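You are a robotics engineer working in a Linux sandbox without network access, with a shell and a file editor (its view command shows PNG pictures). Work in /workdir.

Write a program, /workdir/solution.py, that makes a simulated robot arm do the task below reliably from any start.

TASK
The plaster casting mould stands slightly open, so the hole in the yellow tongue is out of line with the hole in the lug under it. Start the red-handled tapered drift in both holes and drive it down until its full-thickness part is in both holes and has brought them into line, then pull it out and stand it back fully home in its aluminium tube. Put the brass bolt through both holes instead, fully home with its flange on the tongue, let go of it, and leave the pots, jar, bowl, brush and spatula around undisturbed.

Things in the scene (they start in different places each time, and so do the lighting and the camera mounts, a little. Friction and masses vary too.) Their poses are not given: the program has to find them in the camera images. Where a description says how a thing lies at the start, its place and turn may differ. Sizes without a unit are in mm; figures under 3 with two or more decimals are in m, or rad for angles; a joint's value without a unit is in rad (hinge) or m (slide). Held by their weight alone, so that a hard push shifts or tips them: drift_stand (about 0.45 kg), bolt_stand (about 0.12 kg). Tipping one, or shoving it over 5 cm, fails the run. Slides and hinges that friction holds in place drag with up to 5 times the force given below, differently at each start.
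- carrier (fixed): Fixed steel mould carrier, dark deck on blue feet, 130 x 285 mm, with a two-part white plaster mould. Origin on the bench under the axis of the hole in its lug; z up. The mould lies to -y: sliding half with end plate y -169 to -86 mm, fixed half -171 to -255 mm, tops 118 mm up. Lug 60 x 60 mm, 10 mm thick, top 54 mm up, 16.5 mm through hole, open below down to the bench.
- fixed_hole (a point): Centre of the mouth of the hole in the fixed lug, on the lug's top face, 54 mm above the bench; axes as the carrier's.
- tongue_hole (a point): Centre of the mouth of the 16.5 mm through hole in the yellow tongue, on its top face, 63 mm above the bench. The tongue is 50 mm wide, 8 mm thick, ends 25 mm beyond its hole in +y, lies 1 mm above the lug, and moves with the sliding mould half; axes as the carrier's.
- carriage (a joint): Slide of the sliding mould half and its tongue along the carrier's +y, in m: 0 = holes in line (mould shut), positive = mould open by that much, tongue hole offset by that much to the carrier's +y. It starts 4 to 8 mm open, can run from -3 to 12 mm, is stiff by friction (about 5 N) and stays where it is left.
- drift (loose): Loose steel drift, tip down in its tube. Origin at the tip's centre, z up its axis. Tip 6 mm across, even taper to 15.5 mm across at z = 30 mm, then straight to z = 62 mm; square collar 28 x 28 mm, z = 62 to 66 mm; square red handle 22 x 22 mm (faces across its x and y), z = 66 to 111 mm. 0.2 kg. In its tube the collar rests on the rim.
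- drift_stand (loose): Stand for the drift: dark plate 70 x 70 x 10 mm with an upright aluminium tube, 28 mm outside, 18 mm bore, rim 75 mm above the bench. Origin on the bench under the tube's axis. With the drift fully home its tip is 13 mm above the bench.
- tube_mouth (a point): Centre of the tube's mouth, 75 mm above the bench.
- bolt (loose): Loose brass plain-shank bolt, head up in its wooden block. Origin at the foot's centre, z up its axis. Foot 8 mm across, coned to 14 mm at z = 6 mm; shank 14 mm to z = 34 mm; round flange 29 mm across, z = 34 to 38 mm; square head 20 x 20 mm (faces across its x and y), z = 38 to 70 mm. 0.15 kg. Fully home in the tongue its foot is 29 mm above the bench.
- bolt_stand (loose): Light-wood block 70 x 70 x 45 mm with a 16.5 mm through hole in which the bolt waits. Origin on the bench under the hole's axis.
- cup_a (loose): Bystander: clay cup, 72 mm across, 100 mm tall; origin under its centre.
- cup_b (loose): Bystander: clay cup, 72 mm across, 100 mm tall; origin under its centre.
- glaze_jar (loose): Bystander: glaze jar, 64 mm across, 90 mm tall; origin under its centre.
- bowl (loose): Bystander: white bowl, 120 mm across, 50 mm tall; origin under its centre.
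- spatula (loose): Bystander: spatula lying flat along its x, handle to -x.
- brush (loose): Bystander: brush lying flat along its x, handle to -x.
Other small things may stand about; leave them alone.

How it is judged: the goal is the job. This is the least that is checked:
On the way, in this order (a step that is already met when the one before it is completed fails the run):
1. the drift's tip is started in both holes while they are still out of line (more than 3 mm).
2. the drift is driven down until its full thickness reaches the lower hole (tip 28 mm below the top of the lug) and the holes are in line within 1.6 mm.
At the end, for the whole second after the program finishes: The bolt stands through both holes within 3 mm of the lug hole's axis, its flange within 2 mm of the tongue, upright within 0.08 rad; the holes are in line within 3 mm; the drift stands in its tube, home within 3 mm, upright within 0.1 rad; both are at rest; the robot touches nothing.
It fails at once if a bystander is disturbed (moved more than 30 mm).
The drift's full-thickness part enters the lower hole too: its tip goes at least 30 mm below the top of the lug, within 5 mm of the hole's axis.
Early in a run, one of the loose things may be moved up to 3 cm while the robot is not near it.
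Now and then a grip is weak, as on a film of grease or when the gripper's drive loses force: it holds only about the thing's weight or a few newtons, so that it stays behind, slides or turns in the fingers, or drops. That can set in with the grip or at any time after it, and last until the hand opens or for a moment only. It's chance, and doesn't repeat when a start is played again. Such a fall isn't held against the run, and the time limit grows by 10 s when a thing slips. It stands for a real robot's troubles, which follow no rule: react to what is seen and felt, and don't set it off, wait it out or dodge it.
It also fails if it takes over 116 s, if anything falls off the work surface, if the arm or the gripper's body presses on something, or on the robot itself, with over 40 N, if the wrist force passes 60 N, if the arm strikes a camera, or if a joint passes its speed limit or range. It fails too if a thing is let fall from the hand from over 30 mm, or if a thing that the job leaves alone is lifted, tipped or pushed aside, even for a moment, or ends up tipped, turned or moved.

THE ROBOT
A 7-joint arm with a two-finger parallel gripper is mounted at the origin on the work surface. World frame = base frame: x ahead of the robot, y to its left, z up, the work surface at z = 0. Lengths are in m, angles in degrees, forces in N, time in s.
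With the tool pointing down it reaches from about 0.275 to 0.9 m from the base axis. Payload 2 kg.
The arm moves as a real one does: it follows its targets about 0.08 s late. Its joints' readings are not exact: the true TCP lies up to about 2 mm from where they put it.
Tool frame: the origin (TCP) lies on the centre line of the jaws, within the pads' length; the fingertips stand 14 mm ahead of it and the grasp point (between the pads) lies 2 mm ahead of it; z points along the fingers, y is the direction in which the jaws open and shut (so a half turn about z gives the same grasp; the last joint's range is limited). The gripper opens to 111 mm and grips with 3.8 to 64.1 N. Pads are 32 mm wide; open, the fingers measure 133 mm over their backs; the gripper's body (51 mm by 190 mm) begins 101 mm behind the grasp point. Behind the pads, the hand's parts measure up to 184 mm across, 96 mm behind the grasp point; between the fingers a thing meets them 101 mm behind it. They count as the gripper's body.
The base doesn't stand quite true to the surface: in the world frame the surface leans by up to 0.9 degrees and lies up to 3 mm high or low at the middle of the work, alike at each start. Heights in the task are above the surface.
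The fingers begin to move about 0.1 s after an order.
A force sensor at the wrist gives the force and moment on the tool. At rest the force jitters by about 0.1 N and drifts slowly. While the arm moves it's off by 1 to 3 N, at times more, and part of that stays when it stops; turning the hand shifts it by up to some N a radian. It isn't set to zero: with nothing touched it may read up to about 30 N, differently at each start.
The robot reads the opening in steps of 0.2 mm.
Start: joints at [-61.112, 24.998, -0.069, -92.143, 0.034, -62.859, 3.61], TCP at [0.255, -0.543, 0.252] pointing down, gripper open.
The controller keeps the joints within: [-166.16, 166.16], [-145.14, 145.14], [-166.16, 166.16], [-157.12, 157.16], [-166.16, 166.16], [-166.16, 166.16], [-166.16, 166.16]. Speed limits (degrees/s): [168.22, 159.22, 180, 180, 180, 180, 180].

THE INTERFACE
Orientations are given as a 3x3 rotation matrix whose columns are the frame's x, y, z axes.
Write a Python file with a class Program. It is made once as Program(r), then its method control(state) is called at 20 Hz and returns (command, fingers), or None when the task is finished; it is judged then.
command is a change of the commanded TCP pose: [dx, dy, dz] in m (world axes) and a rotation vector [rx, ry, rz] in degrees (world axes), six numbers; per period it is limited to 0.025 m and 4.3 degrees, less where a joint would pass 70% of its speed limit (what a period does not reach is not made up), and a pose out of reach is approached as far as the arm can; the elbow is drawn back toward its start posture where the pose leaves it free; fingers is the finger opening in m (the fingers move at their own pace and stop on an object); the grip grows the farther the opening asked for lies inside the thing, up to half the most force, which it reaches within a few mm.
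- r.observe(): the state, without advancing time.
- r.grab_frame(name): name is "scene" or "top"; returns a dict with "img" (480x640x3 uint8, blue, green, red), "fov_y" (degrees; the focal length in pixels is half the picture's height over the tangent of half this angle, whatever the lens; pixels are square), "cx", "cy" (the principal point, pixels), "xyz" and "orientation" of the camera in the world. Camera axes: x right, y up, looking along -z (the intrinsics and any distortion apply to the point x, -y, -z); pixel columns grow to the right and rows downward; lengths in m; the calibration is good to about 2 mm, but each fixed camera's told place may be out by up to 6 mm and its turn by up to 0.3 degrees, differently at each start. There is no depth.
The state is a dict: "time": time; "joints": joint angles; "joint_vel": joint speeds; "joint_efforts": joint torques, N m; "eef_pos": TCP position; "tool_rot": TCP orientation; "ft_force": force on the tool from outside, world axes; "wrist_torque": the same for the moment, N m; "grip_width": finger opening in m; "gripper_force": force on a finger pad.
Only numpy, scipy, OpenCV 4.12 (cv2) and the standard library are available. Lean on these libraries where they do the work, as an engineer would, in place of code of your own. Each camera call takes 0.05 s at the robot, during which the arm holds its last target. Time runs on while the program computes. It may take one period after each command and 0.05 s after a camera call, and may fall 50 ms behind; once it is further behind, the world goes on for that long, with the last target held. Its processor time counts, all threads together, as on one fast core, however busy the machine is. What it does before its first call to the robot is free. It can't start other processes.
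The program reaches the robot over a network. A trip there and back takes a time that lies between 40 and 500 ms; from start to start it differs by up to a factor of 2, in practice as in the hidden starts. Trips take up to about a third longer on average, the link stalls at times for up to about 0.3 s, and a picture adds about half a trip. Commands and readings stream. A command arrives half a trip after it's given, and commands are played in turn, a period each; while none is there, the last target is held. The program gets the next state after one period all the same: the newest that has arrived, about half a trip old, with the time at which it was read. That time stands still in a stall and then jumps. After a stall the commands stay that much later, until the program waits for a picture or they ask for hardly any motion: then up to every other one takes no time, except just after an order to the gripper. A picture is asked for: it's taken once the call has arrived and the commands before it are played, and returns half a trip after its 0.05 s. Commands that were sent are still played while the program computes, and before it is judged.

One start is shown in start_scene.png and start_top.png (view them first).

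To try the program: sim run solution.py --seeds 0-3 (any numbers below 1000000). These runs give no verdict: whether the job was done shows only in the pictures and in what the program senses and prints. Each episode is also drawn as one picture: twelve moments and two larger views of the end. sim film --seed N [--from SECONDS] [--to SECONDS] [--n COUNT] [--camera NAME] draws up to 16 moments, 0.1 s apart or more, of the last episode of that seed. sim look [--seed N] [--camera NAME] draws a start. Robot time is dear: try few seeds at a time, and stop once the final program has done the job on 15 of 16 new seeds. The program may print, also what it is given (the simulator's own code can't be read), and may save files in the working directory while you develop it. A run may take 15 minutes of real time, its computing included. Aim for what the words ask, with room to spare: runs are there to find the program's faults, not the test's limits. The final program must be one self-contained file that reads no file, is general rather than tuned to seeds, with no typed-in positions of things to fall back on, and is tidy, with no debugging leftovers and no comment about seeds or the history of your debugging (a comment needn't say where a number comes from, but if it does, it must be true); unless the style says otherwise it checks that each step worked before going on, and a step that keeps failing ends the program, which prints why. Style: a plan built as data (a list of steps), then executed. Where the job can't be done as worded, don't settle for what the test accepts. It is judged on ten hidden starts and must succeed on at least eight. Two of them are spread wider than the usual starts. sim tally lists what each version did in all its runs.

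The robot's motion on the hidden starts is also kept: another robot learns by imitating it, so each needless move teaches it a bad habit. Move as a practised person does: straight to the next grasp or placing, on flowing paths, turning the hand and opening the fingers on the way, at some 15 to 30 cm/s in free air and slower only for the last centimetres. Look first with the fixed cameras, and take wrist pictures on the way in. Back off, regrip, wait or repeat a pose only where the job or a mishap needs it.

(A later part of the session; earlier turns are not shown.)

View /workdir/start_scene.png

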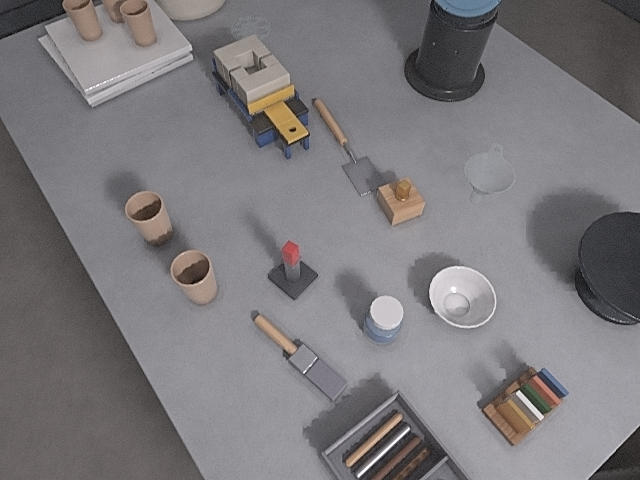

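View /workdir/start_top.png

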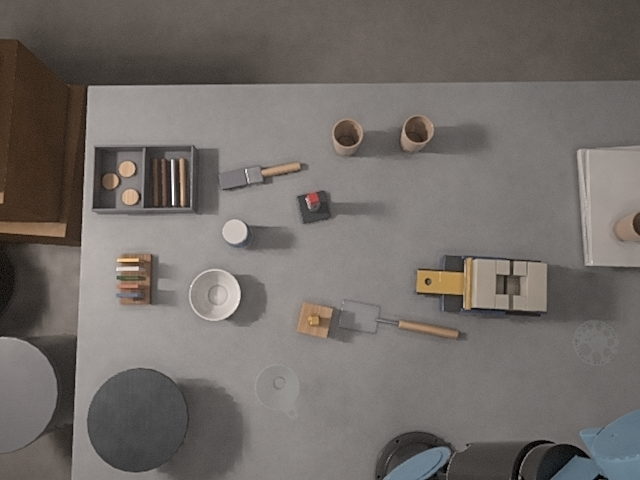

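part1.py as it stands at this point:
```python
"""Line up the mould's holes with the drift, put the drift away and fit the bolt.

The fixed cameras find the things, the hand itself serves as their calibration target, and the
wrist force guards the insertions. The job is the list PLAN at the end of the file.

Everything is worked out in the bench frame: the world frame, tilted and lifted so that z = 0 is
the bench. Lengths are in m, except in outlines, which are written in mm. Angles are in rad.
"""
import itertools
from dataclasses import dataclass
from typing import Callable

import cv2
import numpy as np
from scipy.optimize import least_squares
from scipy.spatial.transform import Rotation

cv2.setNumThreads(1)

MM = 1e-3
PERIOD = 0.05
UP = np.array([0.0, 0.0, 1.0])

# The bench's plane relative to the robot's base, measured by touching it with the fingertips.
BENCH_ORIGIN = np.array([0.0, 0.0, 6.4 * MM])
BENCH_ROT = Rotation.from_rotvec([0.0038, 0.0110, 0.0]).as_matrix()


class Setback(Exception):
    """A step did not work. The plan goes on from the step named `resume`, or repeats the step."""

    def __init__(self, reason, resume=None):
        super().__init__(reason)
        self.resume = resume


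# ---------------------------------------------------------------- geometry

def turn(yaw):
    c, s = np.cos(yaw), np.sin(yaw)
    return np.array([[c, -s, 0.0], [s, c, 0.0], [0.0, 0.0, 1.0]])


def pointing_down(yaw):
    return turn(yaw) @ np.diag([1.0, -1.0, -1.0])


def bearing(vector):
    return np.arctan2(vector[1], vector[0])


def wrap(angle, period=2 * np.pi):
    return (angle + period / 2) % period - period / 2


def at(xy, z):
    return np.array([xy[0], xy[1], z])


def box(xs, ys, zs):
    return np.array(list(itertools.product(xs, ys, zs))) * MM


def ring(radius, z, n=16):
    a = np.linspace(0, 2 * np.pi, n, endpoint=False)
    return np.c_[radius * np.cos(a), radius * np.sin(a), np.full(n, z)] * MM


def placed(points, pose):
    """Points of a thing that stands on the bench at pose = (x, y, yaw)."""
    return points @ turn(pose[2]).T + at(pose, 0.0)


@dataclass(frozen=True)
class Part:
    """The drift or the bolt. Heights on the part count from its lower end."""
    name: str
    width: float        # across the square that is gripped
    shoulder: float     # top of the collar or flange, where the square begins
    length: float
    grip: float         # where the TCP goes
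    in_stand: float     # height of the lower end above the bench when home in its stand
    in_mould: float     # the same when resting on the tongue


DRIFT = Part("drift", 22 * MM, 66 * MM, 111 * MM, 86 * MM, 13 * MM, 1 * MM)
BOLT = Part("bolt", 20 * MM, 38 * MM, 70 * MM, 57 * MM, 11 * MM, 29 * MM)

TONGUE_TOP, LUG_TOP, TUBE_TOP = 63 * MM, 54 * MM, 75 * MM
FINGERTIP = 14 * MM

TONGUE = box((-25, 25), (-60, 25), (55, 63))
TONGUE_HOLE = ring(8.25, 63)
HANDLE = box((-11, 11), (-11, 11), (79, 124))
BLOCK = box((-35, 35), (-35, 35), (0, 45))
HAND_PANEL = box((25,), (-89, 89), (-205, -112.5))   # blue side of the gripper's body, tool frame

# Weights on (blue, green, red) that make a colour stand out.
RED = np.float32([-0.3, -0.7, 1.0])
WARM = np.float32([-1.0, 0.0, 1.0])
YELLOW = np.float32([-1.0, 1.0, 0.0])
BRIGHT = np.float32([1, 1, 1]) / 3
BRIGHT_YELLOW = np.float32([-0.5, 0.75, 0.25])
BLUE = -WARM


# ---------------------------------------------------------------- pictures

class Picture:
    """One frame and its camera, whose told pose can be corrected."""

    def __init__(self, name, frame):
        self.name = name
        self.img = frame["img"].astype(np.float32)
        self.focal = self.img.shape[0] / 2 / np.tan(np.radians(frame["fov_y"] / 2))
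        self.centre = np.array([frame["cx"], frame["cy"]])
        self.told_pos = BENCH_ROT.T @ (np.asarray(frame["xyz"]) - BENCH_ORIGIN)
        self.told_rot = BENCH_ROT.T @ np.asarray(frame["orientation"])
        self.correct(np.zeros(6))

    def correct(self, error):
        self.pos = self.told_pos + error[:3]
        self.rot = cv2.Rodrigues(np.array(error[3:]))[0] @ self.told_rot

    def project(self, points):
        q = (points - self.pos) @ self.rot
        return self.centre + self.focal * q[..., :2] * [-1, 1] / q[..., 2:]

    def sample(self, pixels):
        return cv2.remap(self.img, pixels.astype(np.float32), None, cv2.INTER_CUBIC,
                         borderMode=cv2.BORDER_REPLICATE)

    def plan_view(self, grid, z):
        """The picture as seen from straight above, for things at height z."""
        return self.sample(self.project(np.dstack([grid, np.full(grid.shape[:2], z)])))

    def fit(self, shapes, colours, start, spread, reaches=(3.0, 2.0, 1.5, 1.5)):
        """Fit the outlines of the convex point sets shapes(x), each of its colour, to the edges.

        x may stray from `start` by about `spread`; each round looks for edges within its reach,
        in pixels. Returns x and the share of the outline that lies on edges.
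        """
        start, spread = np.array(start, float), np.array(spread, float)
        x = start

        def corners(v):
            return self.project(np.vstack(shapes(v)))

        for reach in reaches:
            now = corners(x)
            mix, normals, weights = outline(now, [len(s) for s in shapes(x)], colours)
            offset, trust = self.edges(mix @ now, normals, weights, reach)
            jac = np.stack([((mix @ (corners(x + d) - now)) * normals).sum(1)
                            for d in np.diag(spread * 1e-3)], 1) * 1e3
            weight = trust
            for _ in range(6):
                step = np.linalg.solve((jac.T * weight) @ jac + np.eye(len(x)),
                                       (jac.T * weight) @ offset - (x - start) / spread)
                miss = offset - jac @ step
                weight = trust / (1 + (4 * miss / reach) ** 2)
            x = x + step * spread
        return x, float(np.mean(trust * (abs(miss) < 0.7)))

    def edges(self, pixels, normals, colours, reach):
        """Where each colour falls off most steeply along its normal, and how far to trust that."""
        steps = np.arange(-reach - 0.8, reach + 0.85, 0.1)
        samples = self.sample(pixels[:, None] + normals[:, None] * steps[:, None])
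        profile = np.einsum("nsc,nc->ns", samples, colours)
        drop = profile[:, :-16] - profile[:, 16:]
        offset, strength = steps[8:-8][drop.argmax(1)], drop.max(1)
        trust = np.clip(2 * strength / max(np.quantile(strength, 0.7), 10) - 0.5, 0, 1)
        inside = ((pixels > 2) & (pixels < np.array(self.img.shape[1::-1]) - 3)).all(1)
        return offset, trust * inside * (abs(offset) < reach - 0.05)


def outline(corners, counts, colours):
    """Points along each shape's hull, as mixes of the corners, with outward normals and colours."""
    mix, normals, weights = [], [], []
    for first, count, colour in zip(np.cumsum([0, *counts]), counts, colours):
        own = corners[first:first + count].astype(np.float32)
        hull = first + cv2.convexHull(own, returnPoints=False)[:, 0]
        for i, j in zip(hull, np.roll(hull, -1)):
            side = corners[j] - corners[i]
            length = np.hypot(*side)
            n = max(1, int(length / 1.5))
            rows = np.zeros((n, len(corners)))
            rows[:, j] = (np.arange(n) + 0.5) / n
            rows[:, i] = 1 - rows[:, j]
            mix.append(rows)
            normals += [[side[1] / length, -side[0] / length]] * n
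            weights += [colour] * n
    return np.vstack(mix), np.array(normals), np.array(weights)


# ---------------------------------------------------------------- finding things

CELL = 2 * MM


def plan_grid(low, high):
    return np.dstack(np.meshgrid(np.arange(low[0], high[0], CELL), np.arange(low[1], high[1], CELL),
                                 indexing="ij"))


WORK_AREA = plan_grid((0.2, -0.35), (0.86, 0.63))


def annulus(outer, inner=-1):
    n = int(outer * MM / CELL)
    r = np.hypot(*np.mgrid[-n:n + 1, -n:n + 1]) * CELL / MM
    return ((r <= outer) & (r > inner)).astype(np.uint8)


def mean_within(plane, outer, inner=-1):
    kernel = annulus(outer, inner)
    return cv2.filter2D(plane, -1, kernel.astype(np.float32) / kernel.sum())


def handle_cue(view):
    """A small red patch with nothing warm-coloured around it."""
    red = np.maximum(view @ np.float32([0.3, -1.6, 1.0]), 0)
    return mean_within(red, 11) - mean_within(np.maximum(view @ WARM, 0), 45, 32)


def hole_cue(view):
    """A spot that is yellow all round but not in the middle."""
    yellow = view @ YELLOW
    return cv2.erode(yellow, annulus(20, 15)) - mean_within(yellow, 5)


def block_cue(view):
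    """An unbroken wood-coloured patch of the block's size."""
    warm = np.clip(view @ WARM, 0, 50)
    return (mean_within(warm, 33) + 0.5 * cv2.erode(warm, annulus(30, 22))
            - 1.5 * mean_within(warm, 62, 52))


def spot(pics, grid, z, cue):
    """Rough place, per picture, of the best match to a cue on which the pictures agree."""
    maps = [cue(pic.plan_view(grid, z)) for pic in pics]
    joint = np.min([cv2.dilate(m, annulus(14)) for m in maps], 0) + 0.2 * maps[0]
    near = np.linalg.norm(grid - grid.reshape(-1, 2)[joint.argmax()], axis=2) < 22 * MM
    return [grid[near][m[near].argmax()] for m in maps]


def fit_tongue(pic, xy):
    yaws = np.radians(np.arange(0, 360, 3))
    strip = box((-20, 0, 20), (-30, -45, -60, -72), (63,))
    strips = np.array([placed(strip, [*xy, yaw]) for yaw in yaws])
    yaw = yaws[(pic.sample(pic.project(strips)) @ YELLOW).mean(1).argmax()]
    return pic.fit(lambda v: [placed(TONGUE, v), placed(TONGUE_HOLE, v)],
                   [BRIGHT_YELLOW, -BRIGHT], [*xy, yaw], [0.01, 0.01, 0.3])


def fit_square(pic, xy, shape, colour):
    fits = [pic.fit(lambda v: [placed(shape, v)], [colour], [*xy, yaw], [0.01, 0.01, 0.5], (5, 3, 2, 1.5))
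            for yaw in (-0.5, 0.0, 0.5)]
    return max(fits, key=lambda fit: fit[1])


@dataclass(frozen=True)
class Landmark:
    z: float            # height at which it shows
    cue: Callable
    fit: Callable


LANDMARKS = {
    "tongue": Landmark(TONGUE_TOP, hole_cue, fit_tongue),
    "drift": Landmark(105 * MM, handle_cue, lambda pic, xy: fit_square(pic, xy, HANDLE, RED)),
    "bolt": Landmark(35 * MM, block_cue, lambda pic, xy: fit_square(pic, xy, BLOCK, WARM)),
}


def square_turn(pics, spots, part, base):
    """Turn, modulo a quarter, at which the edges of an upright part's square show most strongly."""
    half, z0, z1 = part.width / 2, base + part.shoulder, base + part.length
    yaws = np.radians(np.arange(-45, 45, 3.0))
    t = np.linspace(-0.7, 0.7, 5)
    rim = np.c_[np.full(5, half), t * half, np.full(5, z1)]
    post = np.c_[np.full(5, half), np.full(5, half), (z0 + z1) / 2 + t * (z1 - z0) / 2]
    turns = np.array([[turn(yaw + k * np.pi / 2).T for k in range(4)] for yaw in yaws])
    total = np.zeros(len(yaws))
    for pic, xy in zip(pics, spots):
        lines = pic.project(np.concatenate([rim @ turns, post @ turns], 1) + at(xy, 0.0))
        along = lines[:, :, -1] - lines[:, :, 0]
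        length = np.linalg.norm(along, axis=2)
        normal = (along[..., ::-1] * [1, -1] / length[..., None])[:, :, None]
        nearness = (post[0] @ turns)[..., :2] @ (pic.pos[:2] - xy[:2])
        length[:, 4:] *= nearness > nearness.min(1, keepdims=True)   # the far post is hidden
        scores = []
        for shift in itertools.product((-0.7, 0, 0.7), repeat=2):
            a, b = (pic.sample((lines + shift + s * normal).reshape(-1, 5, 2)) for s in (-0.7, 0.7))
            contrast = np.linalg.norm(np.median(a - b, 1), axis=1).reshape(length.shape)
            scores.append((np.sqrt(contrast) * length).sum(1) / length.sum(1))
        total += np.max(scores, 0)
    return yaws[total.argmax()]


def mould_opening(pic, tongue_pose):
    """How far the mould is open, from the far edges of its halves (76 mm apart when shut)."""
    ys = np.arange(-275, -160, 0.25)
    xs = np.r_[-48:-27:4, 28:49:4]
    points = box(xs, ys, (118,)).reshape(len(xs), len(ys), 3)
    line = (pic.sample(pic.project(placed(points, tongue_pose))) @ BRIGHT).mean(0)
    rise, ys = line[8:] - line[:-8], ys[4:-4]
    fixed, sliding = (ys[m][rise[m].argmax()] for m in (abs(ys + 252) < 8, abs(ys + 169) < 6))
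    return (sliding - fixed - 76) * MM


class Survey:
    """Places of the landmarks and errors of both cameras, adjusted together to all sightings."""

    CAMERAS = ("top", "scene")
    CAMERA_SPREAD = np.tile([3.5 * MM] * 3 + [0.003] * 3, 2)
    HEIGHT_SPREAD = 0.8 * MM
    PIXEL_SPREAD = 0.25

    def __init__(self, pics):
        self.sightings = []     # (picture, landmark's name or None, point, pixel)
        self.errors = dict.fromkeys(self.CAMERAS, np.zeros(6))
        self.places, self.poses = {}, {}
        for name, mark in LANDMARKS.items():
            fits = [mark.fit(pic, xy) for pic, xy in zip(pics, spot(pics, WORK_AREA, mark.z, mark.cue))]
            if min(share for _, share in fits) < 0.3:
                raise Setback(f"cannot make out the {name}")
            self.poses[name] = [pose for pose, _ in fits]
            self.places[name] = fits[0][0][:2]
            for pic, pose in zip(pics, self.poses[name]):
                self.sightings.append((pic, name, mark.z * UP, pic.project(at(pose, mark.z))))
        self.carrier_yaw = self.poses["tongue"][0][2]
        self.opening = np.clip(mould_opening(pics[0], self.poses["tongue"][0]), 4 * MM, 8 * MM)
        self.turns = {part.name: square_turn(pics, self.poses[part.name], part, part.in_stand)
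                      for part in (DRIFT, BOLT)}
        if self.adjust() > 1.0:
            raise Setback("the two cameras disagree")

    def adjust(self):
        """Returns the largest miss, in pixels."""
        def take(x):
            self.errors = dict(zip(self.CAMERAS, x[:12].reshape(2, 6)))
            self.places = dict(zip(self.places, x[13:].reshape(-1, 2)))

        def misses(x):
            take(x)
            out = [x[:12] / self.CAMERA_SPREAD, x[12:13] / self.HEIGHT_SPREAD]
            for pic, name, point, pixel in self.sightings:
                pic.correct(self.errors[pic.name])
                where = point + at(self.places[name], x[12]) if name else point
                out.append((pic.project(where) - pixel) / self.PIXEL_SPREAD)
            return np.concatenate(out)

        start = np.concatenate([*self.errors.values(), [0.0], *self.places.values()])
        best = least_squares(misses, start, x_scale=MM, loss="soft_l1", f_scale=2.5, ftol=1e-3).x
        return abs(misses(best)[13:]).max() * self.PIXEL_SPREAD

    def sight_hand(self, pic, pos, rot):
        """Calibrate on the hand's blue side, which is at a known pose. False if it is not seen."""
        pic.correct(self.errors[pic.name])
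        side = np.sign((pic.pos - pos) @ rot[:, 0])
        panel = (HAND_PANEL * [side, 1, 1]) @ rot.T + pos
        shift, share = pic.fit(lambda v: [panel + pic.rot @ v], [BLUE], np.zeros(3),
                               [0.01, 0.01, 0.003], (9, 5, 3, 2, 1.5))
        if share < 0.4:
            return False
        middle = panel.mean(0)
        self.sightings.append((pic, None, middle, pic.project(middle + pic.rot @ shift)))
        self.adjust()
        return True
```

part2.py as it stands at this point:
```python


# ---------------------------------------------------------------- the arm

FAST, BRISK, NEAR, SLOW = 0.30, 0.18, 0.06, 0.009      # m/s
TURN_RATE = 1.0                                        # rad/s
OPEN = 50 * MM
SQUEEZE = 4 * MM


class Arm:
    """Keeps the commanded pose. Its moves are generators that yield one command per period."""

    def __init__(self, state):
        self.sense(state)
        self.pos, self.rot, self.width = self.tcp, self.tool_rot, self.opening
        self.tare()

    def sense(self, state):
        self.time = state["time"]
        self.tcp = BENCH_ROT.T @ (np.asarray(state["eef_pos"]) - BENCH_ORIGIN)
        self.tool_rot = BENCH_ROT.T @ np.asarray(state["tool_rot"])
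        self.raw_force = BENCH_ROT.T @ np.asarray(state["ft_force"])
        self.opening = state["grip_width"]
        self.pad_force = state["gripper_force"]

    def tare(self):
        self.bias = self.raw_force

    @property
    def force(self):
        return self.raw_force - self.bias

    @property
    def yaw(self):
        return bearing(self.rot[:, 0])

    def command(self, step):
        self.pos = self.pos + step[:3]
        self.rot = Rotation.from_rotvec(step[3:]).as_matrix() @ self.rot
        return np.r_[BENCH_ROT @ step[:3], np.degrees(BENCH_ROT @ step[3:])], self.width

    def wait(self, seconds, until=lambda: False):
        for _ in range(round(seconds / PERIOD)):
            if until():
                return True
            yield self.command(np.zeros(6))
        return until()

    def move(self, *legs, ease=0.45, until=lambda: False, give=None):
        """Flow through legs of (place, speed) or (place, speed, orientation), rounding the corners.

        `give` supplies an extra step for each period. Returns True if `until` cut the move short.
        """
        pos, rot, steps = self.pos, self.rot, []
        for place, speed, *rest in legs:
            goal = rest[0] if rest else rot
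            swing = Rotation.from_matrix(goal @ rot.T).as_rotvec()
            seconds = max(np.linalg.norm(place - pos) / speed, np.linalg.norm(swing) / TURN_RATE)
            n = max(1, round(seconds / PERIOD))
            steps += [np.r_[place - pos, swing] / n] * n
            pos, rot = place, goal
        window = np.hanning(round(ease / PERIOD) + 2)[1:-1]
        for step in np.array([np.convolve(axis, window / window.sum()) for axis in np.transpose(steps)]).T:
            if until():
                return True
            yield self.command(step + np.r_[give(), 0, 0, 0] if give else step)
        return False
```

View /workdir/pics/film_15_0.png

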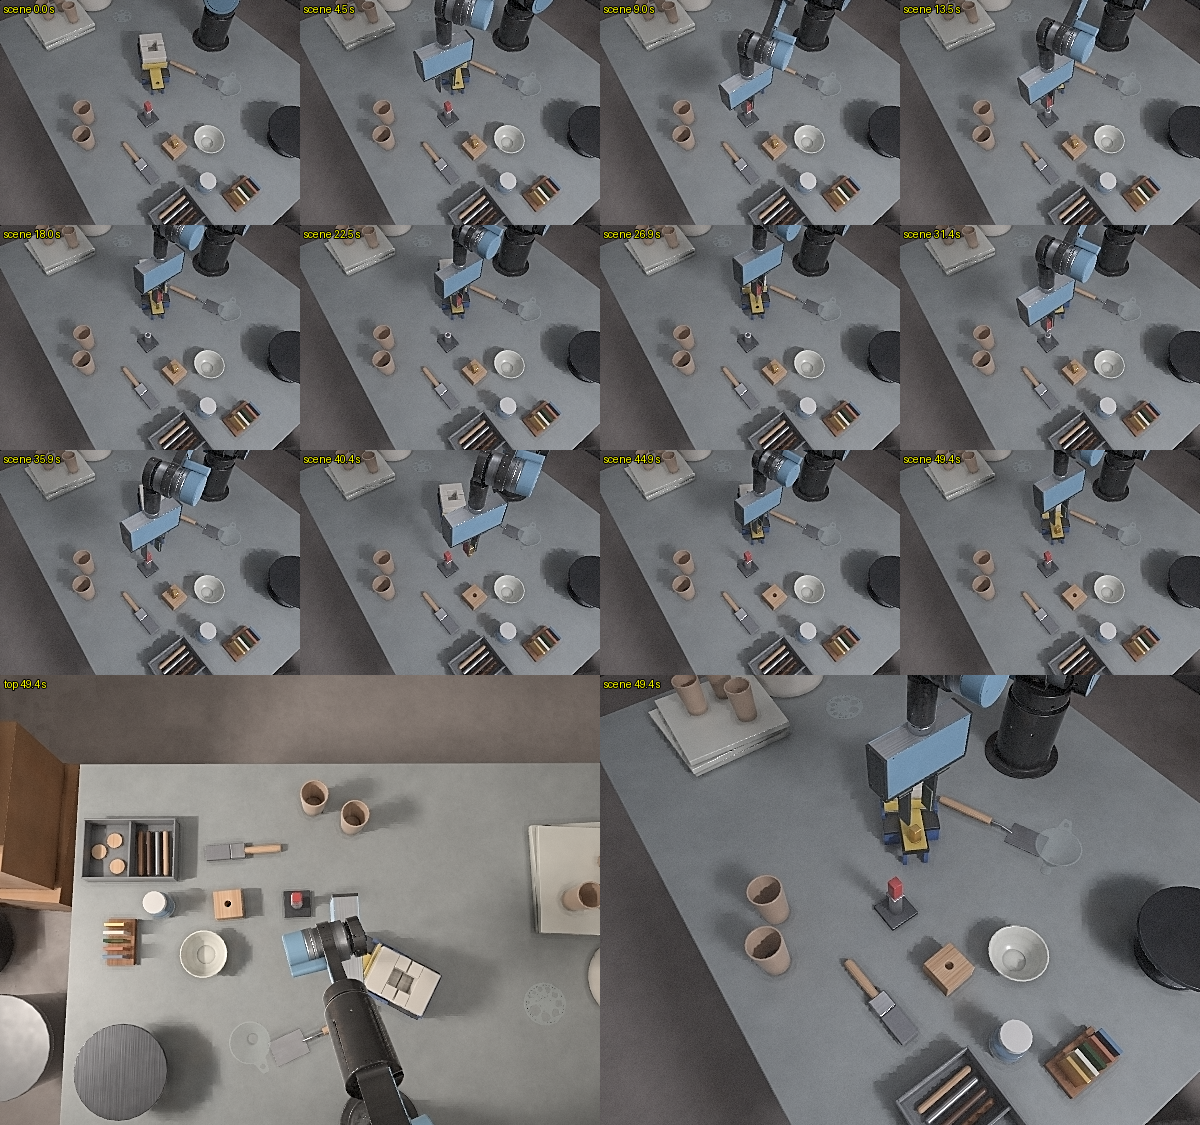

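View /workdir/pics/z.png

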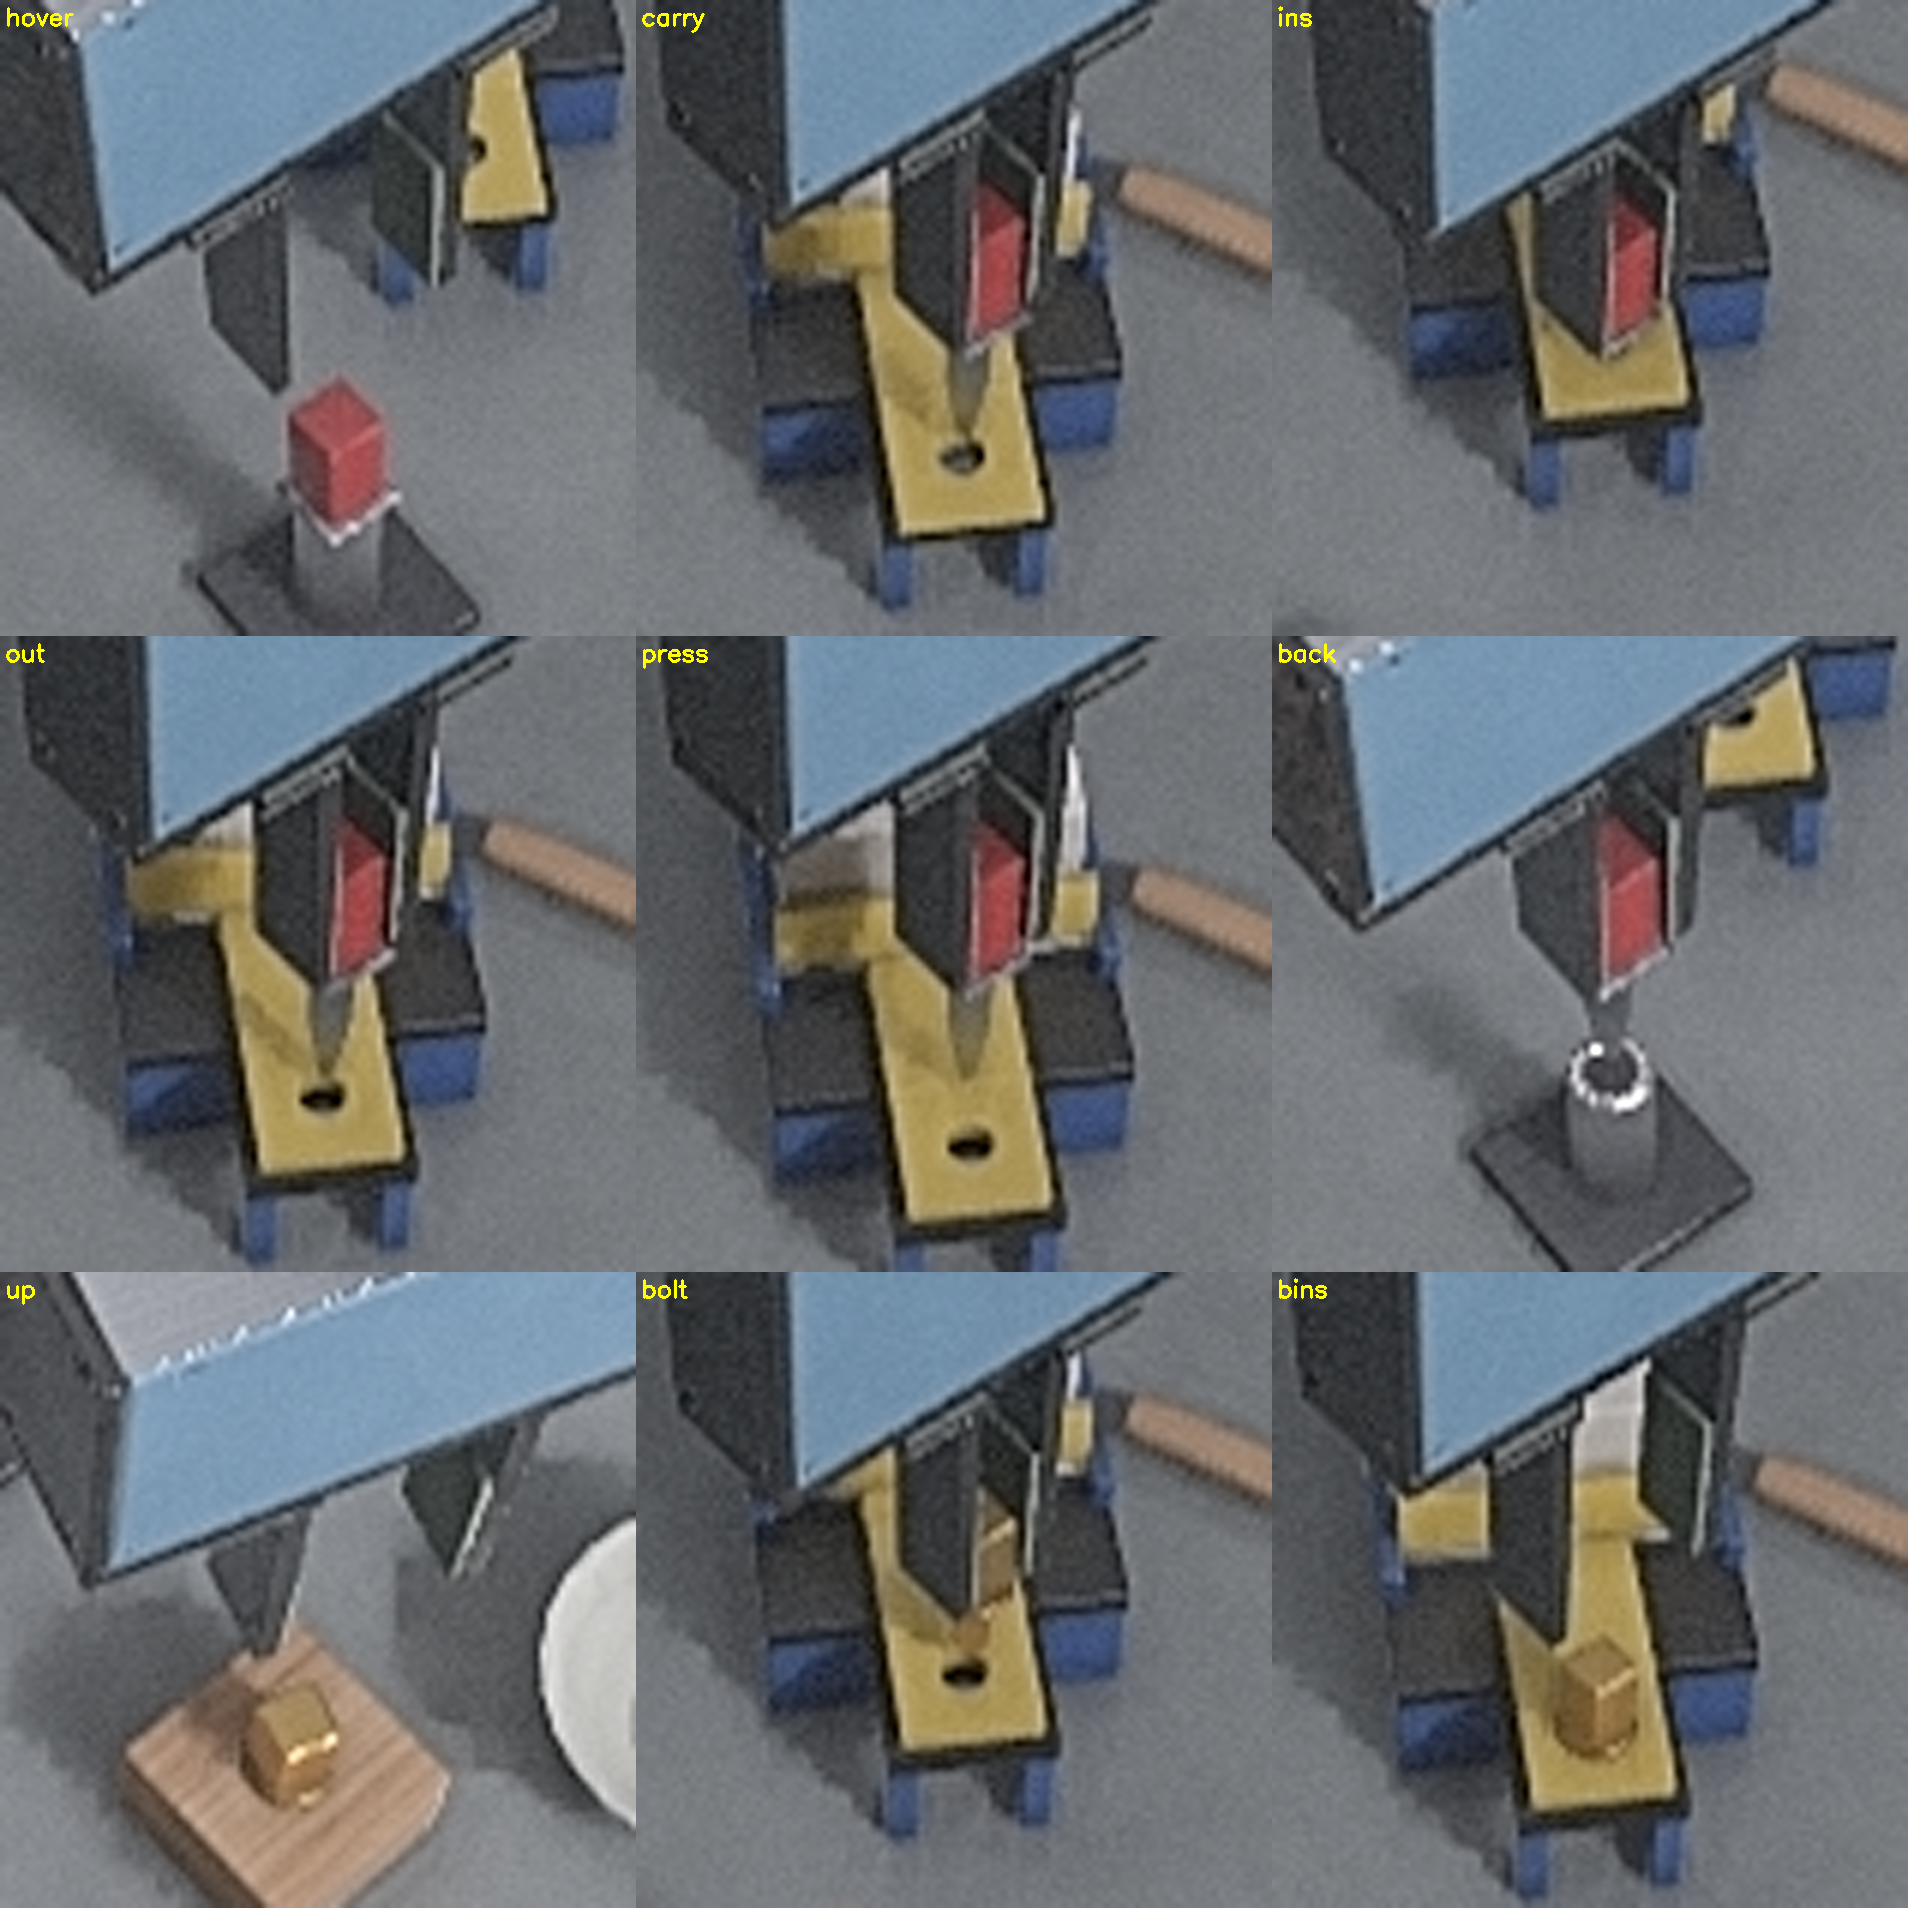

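```bash
cd /workdir; python3 - <<'E'
s=open('part1.py').read()
s=s.replace('66 * MM, 111 * MM, 86 * MM, 13','66 * MM, 111 * MM, 85 * MM, 13')
s=s.replace('''class Setback(Exception):
    """A step did not work. The plan goes on from the step named `resume`, or repeats the step."""

    def __init__(self, reason, resume=None):
        super().__init__(reason)
        self.resume = resume
''','''class Setback(Exception):
    """A step did not work; it is tried again."""
''')
s=s.replace('''    """Turn, modulo a quarter, at which the edges of an upright part's square show most strongly."""''','''    """Turn, modulo a quarter, at which an upright part's square shows best, and how well."""''')
s=s.replace("    return yaws[total.argmax()]","    return yaws[total.argmax()], total.max()")
s=s.replace("part, part.in_stand)\n","part, part.in_stand)[0]\n")
s=s.replace('''def mould_opening(''','''def standing_height(pic, part, xy, bases):
    """Which of `bases` the lower end of a part standing at xy is at; None if it is not there."""
    if part is DRIFT:
        middles = np.array([[at(xy, base + 89 * MM) for base in bases]])
        base = bases[np.argmax((pic.sample(pic.project(middles)) @ RED)[0])]
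        pose, share = pic.fit(lambda v: [placed(HANDLE, [*(xy + v[:2]), v[2]]) + v[3] * UP], [RED],
                              [0, 0, square_turn([pic], [xy], part, base)[0], base - part.in_stand],
                              [0.001, 0.0001, 0.3, 0.03], (9, 5, 3, 2, 1.5))
        return part.in_stand + pose[3] if share > 0.35 else None
    shank = np.array([[at(xy, bases[0] + z * MM) for z in range(32, 71, 2)]])
    if (pic.sample(pic.project(shank)) @ WARM).min() < 30:
        return None
    return max(bases, key=lambda base: square_turn([pic], [xy], part, base)[1])


def seen_grip(pic, part, pos, rot):
    """How far the TCP is above the held part's lower end, from where its top meets the far pad."""
    far = -np.sign((pic.pos - pos) @ rot[:, 1])
    zs = np.arange(-40, 14, 0.5)
    points = box((2, 5, 8), (far * part.width / 2 / MM,), zs).reshape(3, len(zs), 3)
    line = (pic.sample(pic.project(points @ rot.T + pos)) @ WARM).mean(0)
    top = np.interp(line.max() / 2, np.maximum.accumulate(line), zs)
    return part.length + top * MM if line.max() > 30 else None


def mould_opening(''')
open('part1.py','w').write(s)
s=open('part2.py').read()
s=s.replace(", give=None):",'):').replace("`give` supplies an extra step for each period. Returns","Returns").replace("step + np.r_[give(), 0, 0, 0] if give else step","step")
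s=s.replace('''FAST, BRISK, NEAR, SLOW = 0.30, 0.18, 0.06, 0.009      # m/s
TURN_RATE = 1.0                                        # rad/s
OPEN = 50 * MM
SQUEEZE = 4 * MM
''','''FAST, BRISK, NEAR = 0.30, 0.18, 0.07    # m/s
DRIVE = 0.015
FEEL = 0.005            # slow enough to stop on a hard contact in spite of the network's delay
TURN_RATE = 1.0         # rad/s
OPEN = 50 * MM
SQUEEZE = 6 * MM
CARRY = 115 * MM        # height of a carried part's lower end
''')
open('part2.py','w').write(s)
E
cat > t4.py <<'E'
exec(open('part1.py').read())
import pickle,sys,time
log,pics=pickle.load(open('data/ex3_0.pkl','rb'))
P=[Picture(n,f) for t,n,f,_,_ in pics]; sv=Survey(P[:2])
for p,(tag,n,f,tcp,rot) in list(zip(P,pics))[2:]:
    sv.sight_hand(p,tcp,rot); t0=time.time()
    y=turn(sv.carrier_yaw)[:2,1]; L=sv.places['tongue']-sv.opening*y
    print(tag,'grip',seen_grip(p,BOLT if tag in('bolt',) else DRIFT,tcp,rot),'drift@tube',standing_height(p,DRIFT,sv.places['drift'],np.arange(13,40,3)*MM),'bolt@stand',standing_height(p,BOLT,sv.places['bolt'],np.arange(11,30,3)*MM),'bolt@m',standing_height(p,BOLT,L,np.arange(29,50,3)*MM),time.time()-t0)
    if tag in('carry','out','press'):
        tap=np.vstack([ring(3,0,8),ring(7.75,30,8)])
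        v,q=p.fit(lambda v:[tap+tcp-[0,0,.086]+p.rot[:,0]*v[0]+v[1]*UP],[-YELLOW],[0,0],[.005,.005]); print('   taper',v*1e3,q,p.rot[:,0])
    print('    ',[round(square_turn([p],[L],BOLT,b*MM)[1],1) for b in range(20,50,3)] if tag=='bins' else '',[round(square_turn([p],[sv.places['bolt']],BOLT,b*MM)[1],1) for b in range(2,30,3)])
E
python3 t4.py
```

```text
hover grip None drift@tube 0.013274606037669789 bolt@stand 0.014 bolt@m None 0.017853975296020508
      [np.float64(6.5), np.float64(7.0), np.float64(7.0), np.float64(6.8), np.float64(7.0), np.float64(6.5), np.float64(6.4), np.float64(5.9), np.float64(5.1), np.float64(4.8)]
carry grip 0.08836011258467703 drift@tube None bolt@stand 0.011 bolt@m None 0.01778554916381836
   taper [1.45437225 0.25892336] 0.6120743751525879 [-0.81571468  0.57842487  0.00585065]
      [np.float64(6.6), np.float64(7.3), np.float64(7.4), np.float64(7.2), np.float64(6.7), np.float64(6.6), np.float64(6.4), np.float64(5.7), np.float64(5.4), np.float64(5.0)]
ins grip 0.08933882698969638 drift@tube None bolt@stand 0.011 bolt@m None 0.017281293869018555
      [np.float64(6.2), np.float64(7.3), np.float64(7.3), np.float64(7.0), np.float64(6.8), np.float64(6.3), np.float64(6.3), np.float64(6.0), np.float64(5.3), np.float64(4.7)]
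out grip 0.08792625026596965 drift@tube None bolt@stand 0.011 bolt@m None 0.018027067184448242
   taper [7.45410260e-01 3.37996536e-04] 0.6198717951774597 [-0.81581919  0.57828681  0.00483928]
      [np.float64(6.2), np.float64(7.1), np.float64(7.0), np.float64(6.9), np.float64(6.9), np.float64(6.5), np.float64(6.5), np.float64(6.0), np.float64(5.2), np.float64(4.9)]
press grip 0.08906453377766414 drift@tube None bolt@stand 0.014 bolt@m None 0.017827749252319336
   taper [ 1.25577652 -1.24656843] 0.6170156598091125 [-0.81596182  0.57808441  0.00497282]
      [np.float64(6.2), np.float64(6.9), np.float64(6.9), np.float64(6.8), np.float64(6.9), np.float64(6.6), np.float64(6.7), np.float64(5.9), np.float64(5.2), np.float64(4.9)]
back grip 0.09046458705492638 drift@tube None bolt@stand 0.011 bolt@m None 0.01754164695739746
      [np.float64(6.6), np.float64(7.4), np.float64(7.2), np.float64(7.0), np.float64(6.9), np.float64(6.8), np.float64(6.7), np.float64(6.5), np.float64(5.4), np.float64(4.7)]
up grip None drift@tube 0.012393108570598433 bolt@stand 0.011 bolt@m 0.032 0.029961824417114258
      [np.float64(6.6), np.float64(7.4), np.float64(7.5), np.float64(7.2), np.float64(6.9), np.float64(6.4), np.float64(6.4), np.float64(5.8), np.float64(5.4), np.float64(5.0)]
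bolt grip 0.05778934706141139 drift@tube 0.013156119991926781 bolt@stand None bolt@m None 0.005219459533691406
      [np.float64(4.3), np.float64(4.3), np.float64(4.2), np.float64(4.1), np.float64(5.1), np.float64(5.1), np.float64(5.1), np.float64(5.2), np.float64(4.3), np.float64(3.9)]
bins grip 0.09026797848330584 drift@tube 0.013071783837709608 bolt@stand None bolt@m 0.029 0.017590045928955078
     [np.float64(5.1), np.float64(7.0), np.float64(7.2), np.float64(7.2), np.float64(6.8), np.float64(5.4), np.float64(4.4), np.float64(5.1), np.float64(5.7), np.float64(5.9)] [np.float64(3.9), np.float64(4.2), np.float64(4.0), np.float64(4.4), np.float64(5.0), np.float64(5.1), np.float64(5.2), np.float64(5.2), np.float64(4.7), np.float64(3.7)]
```

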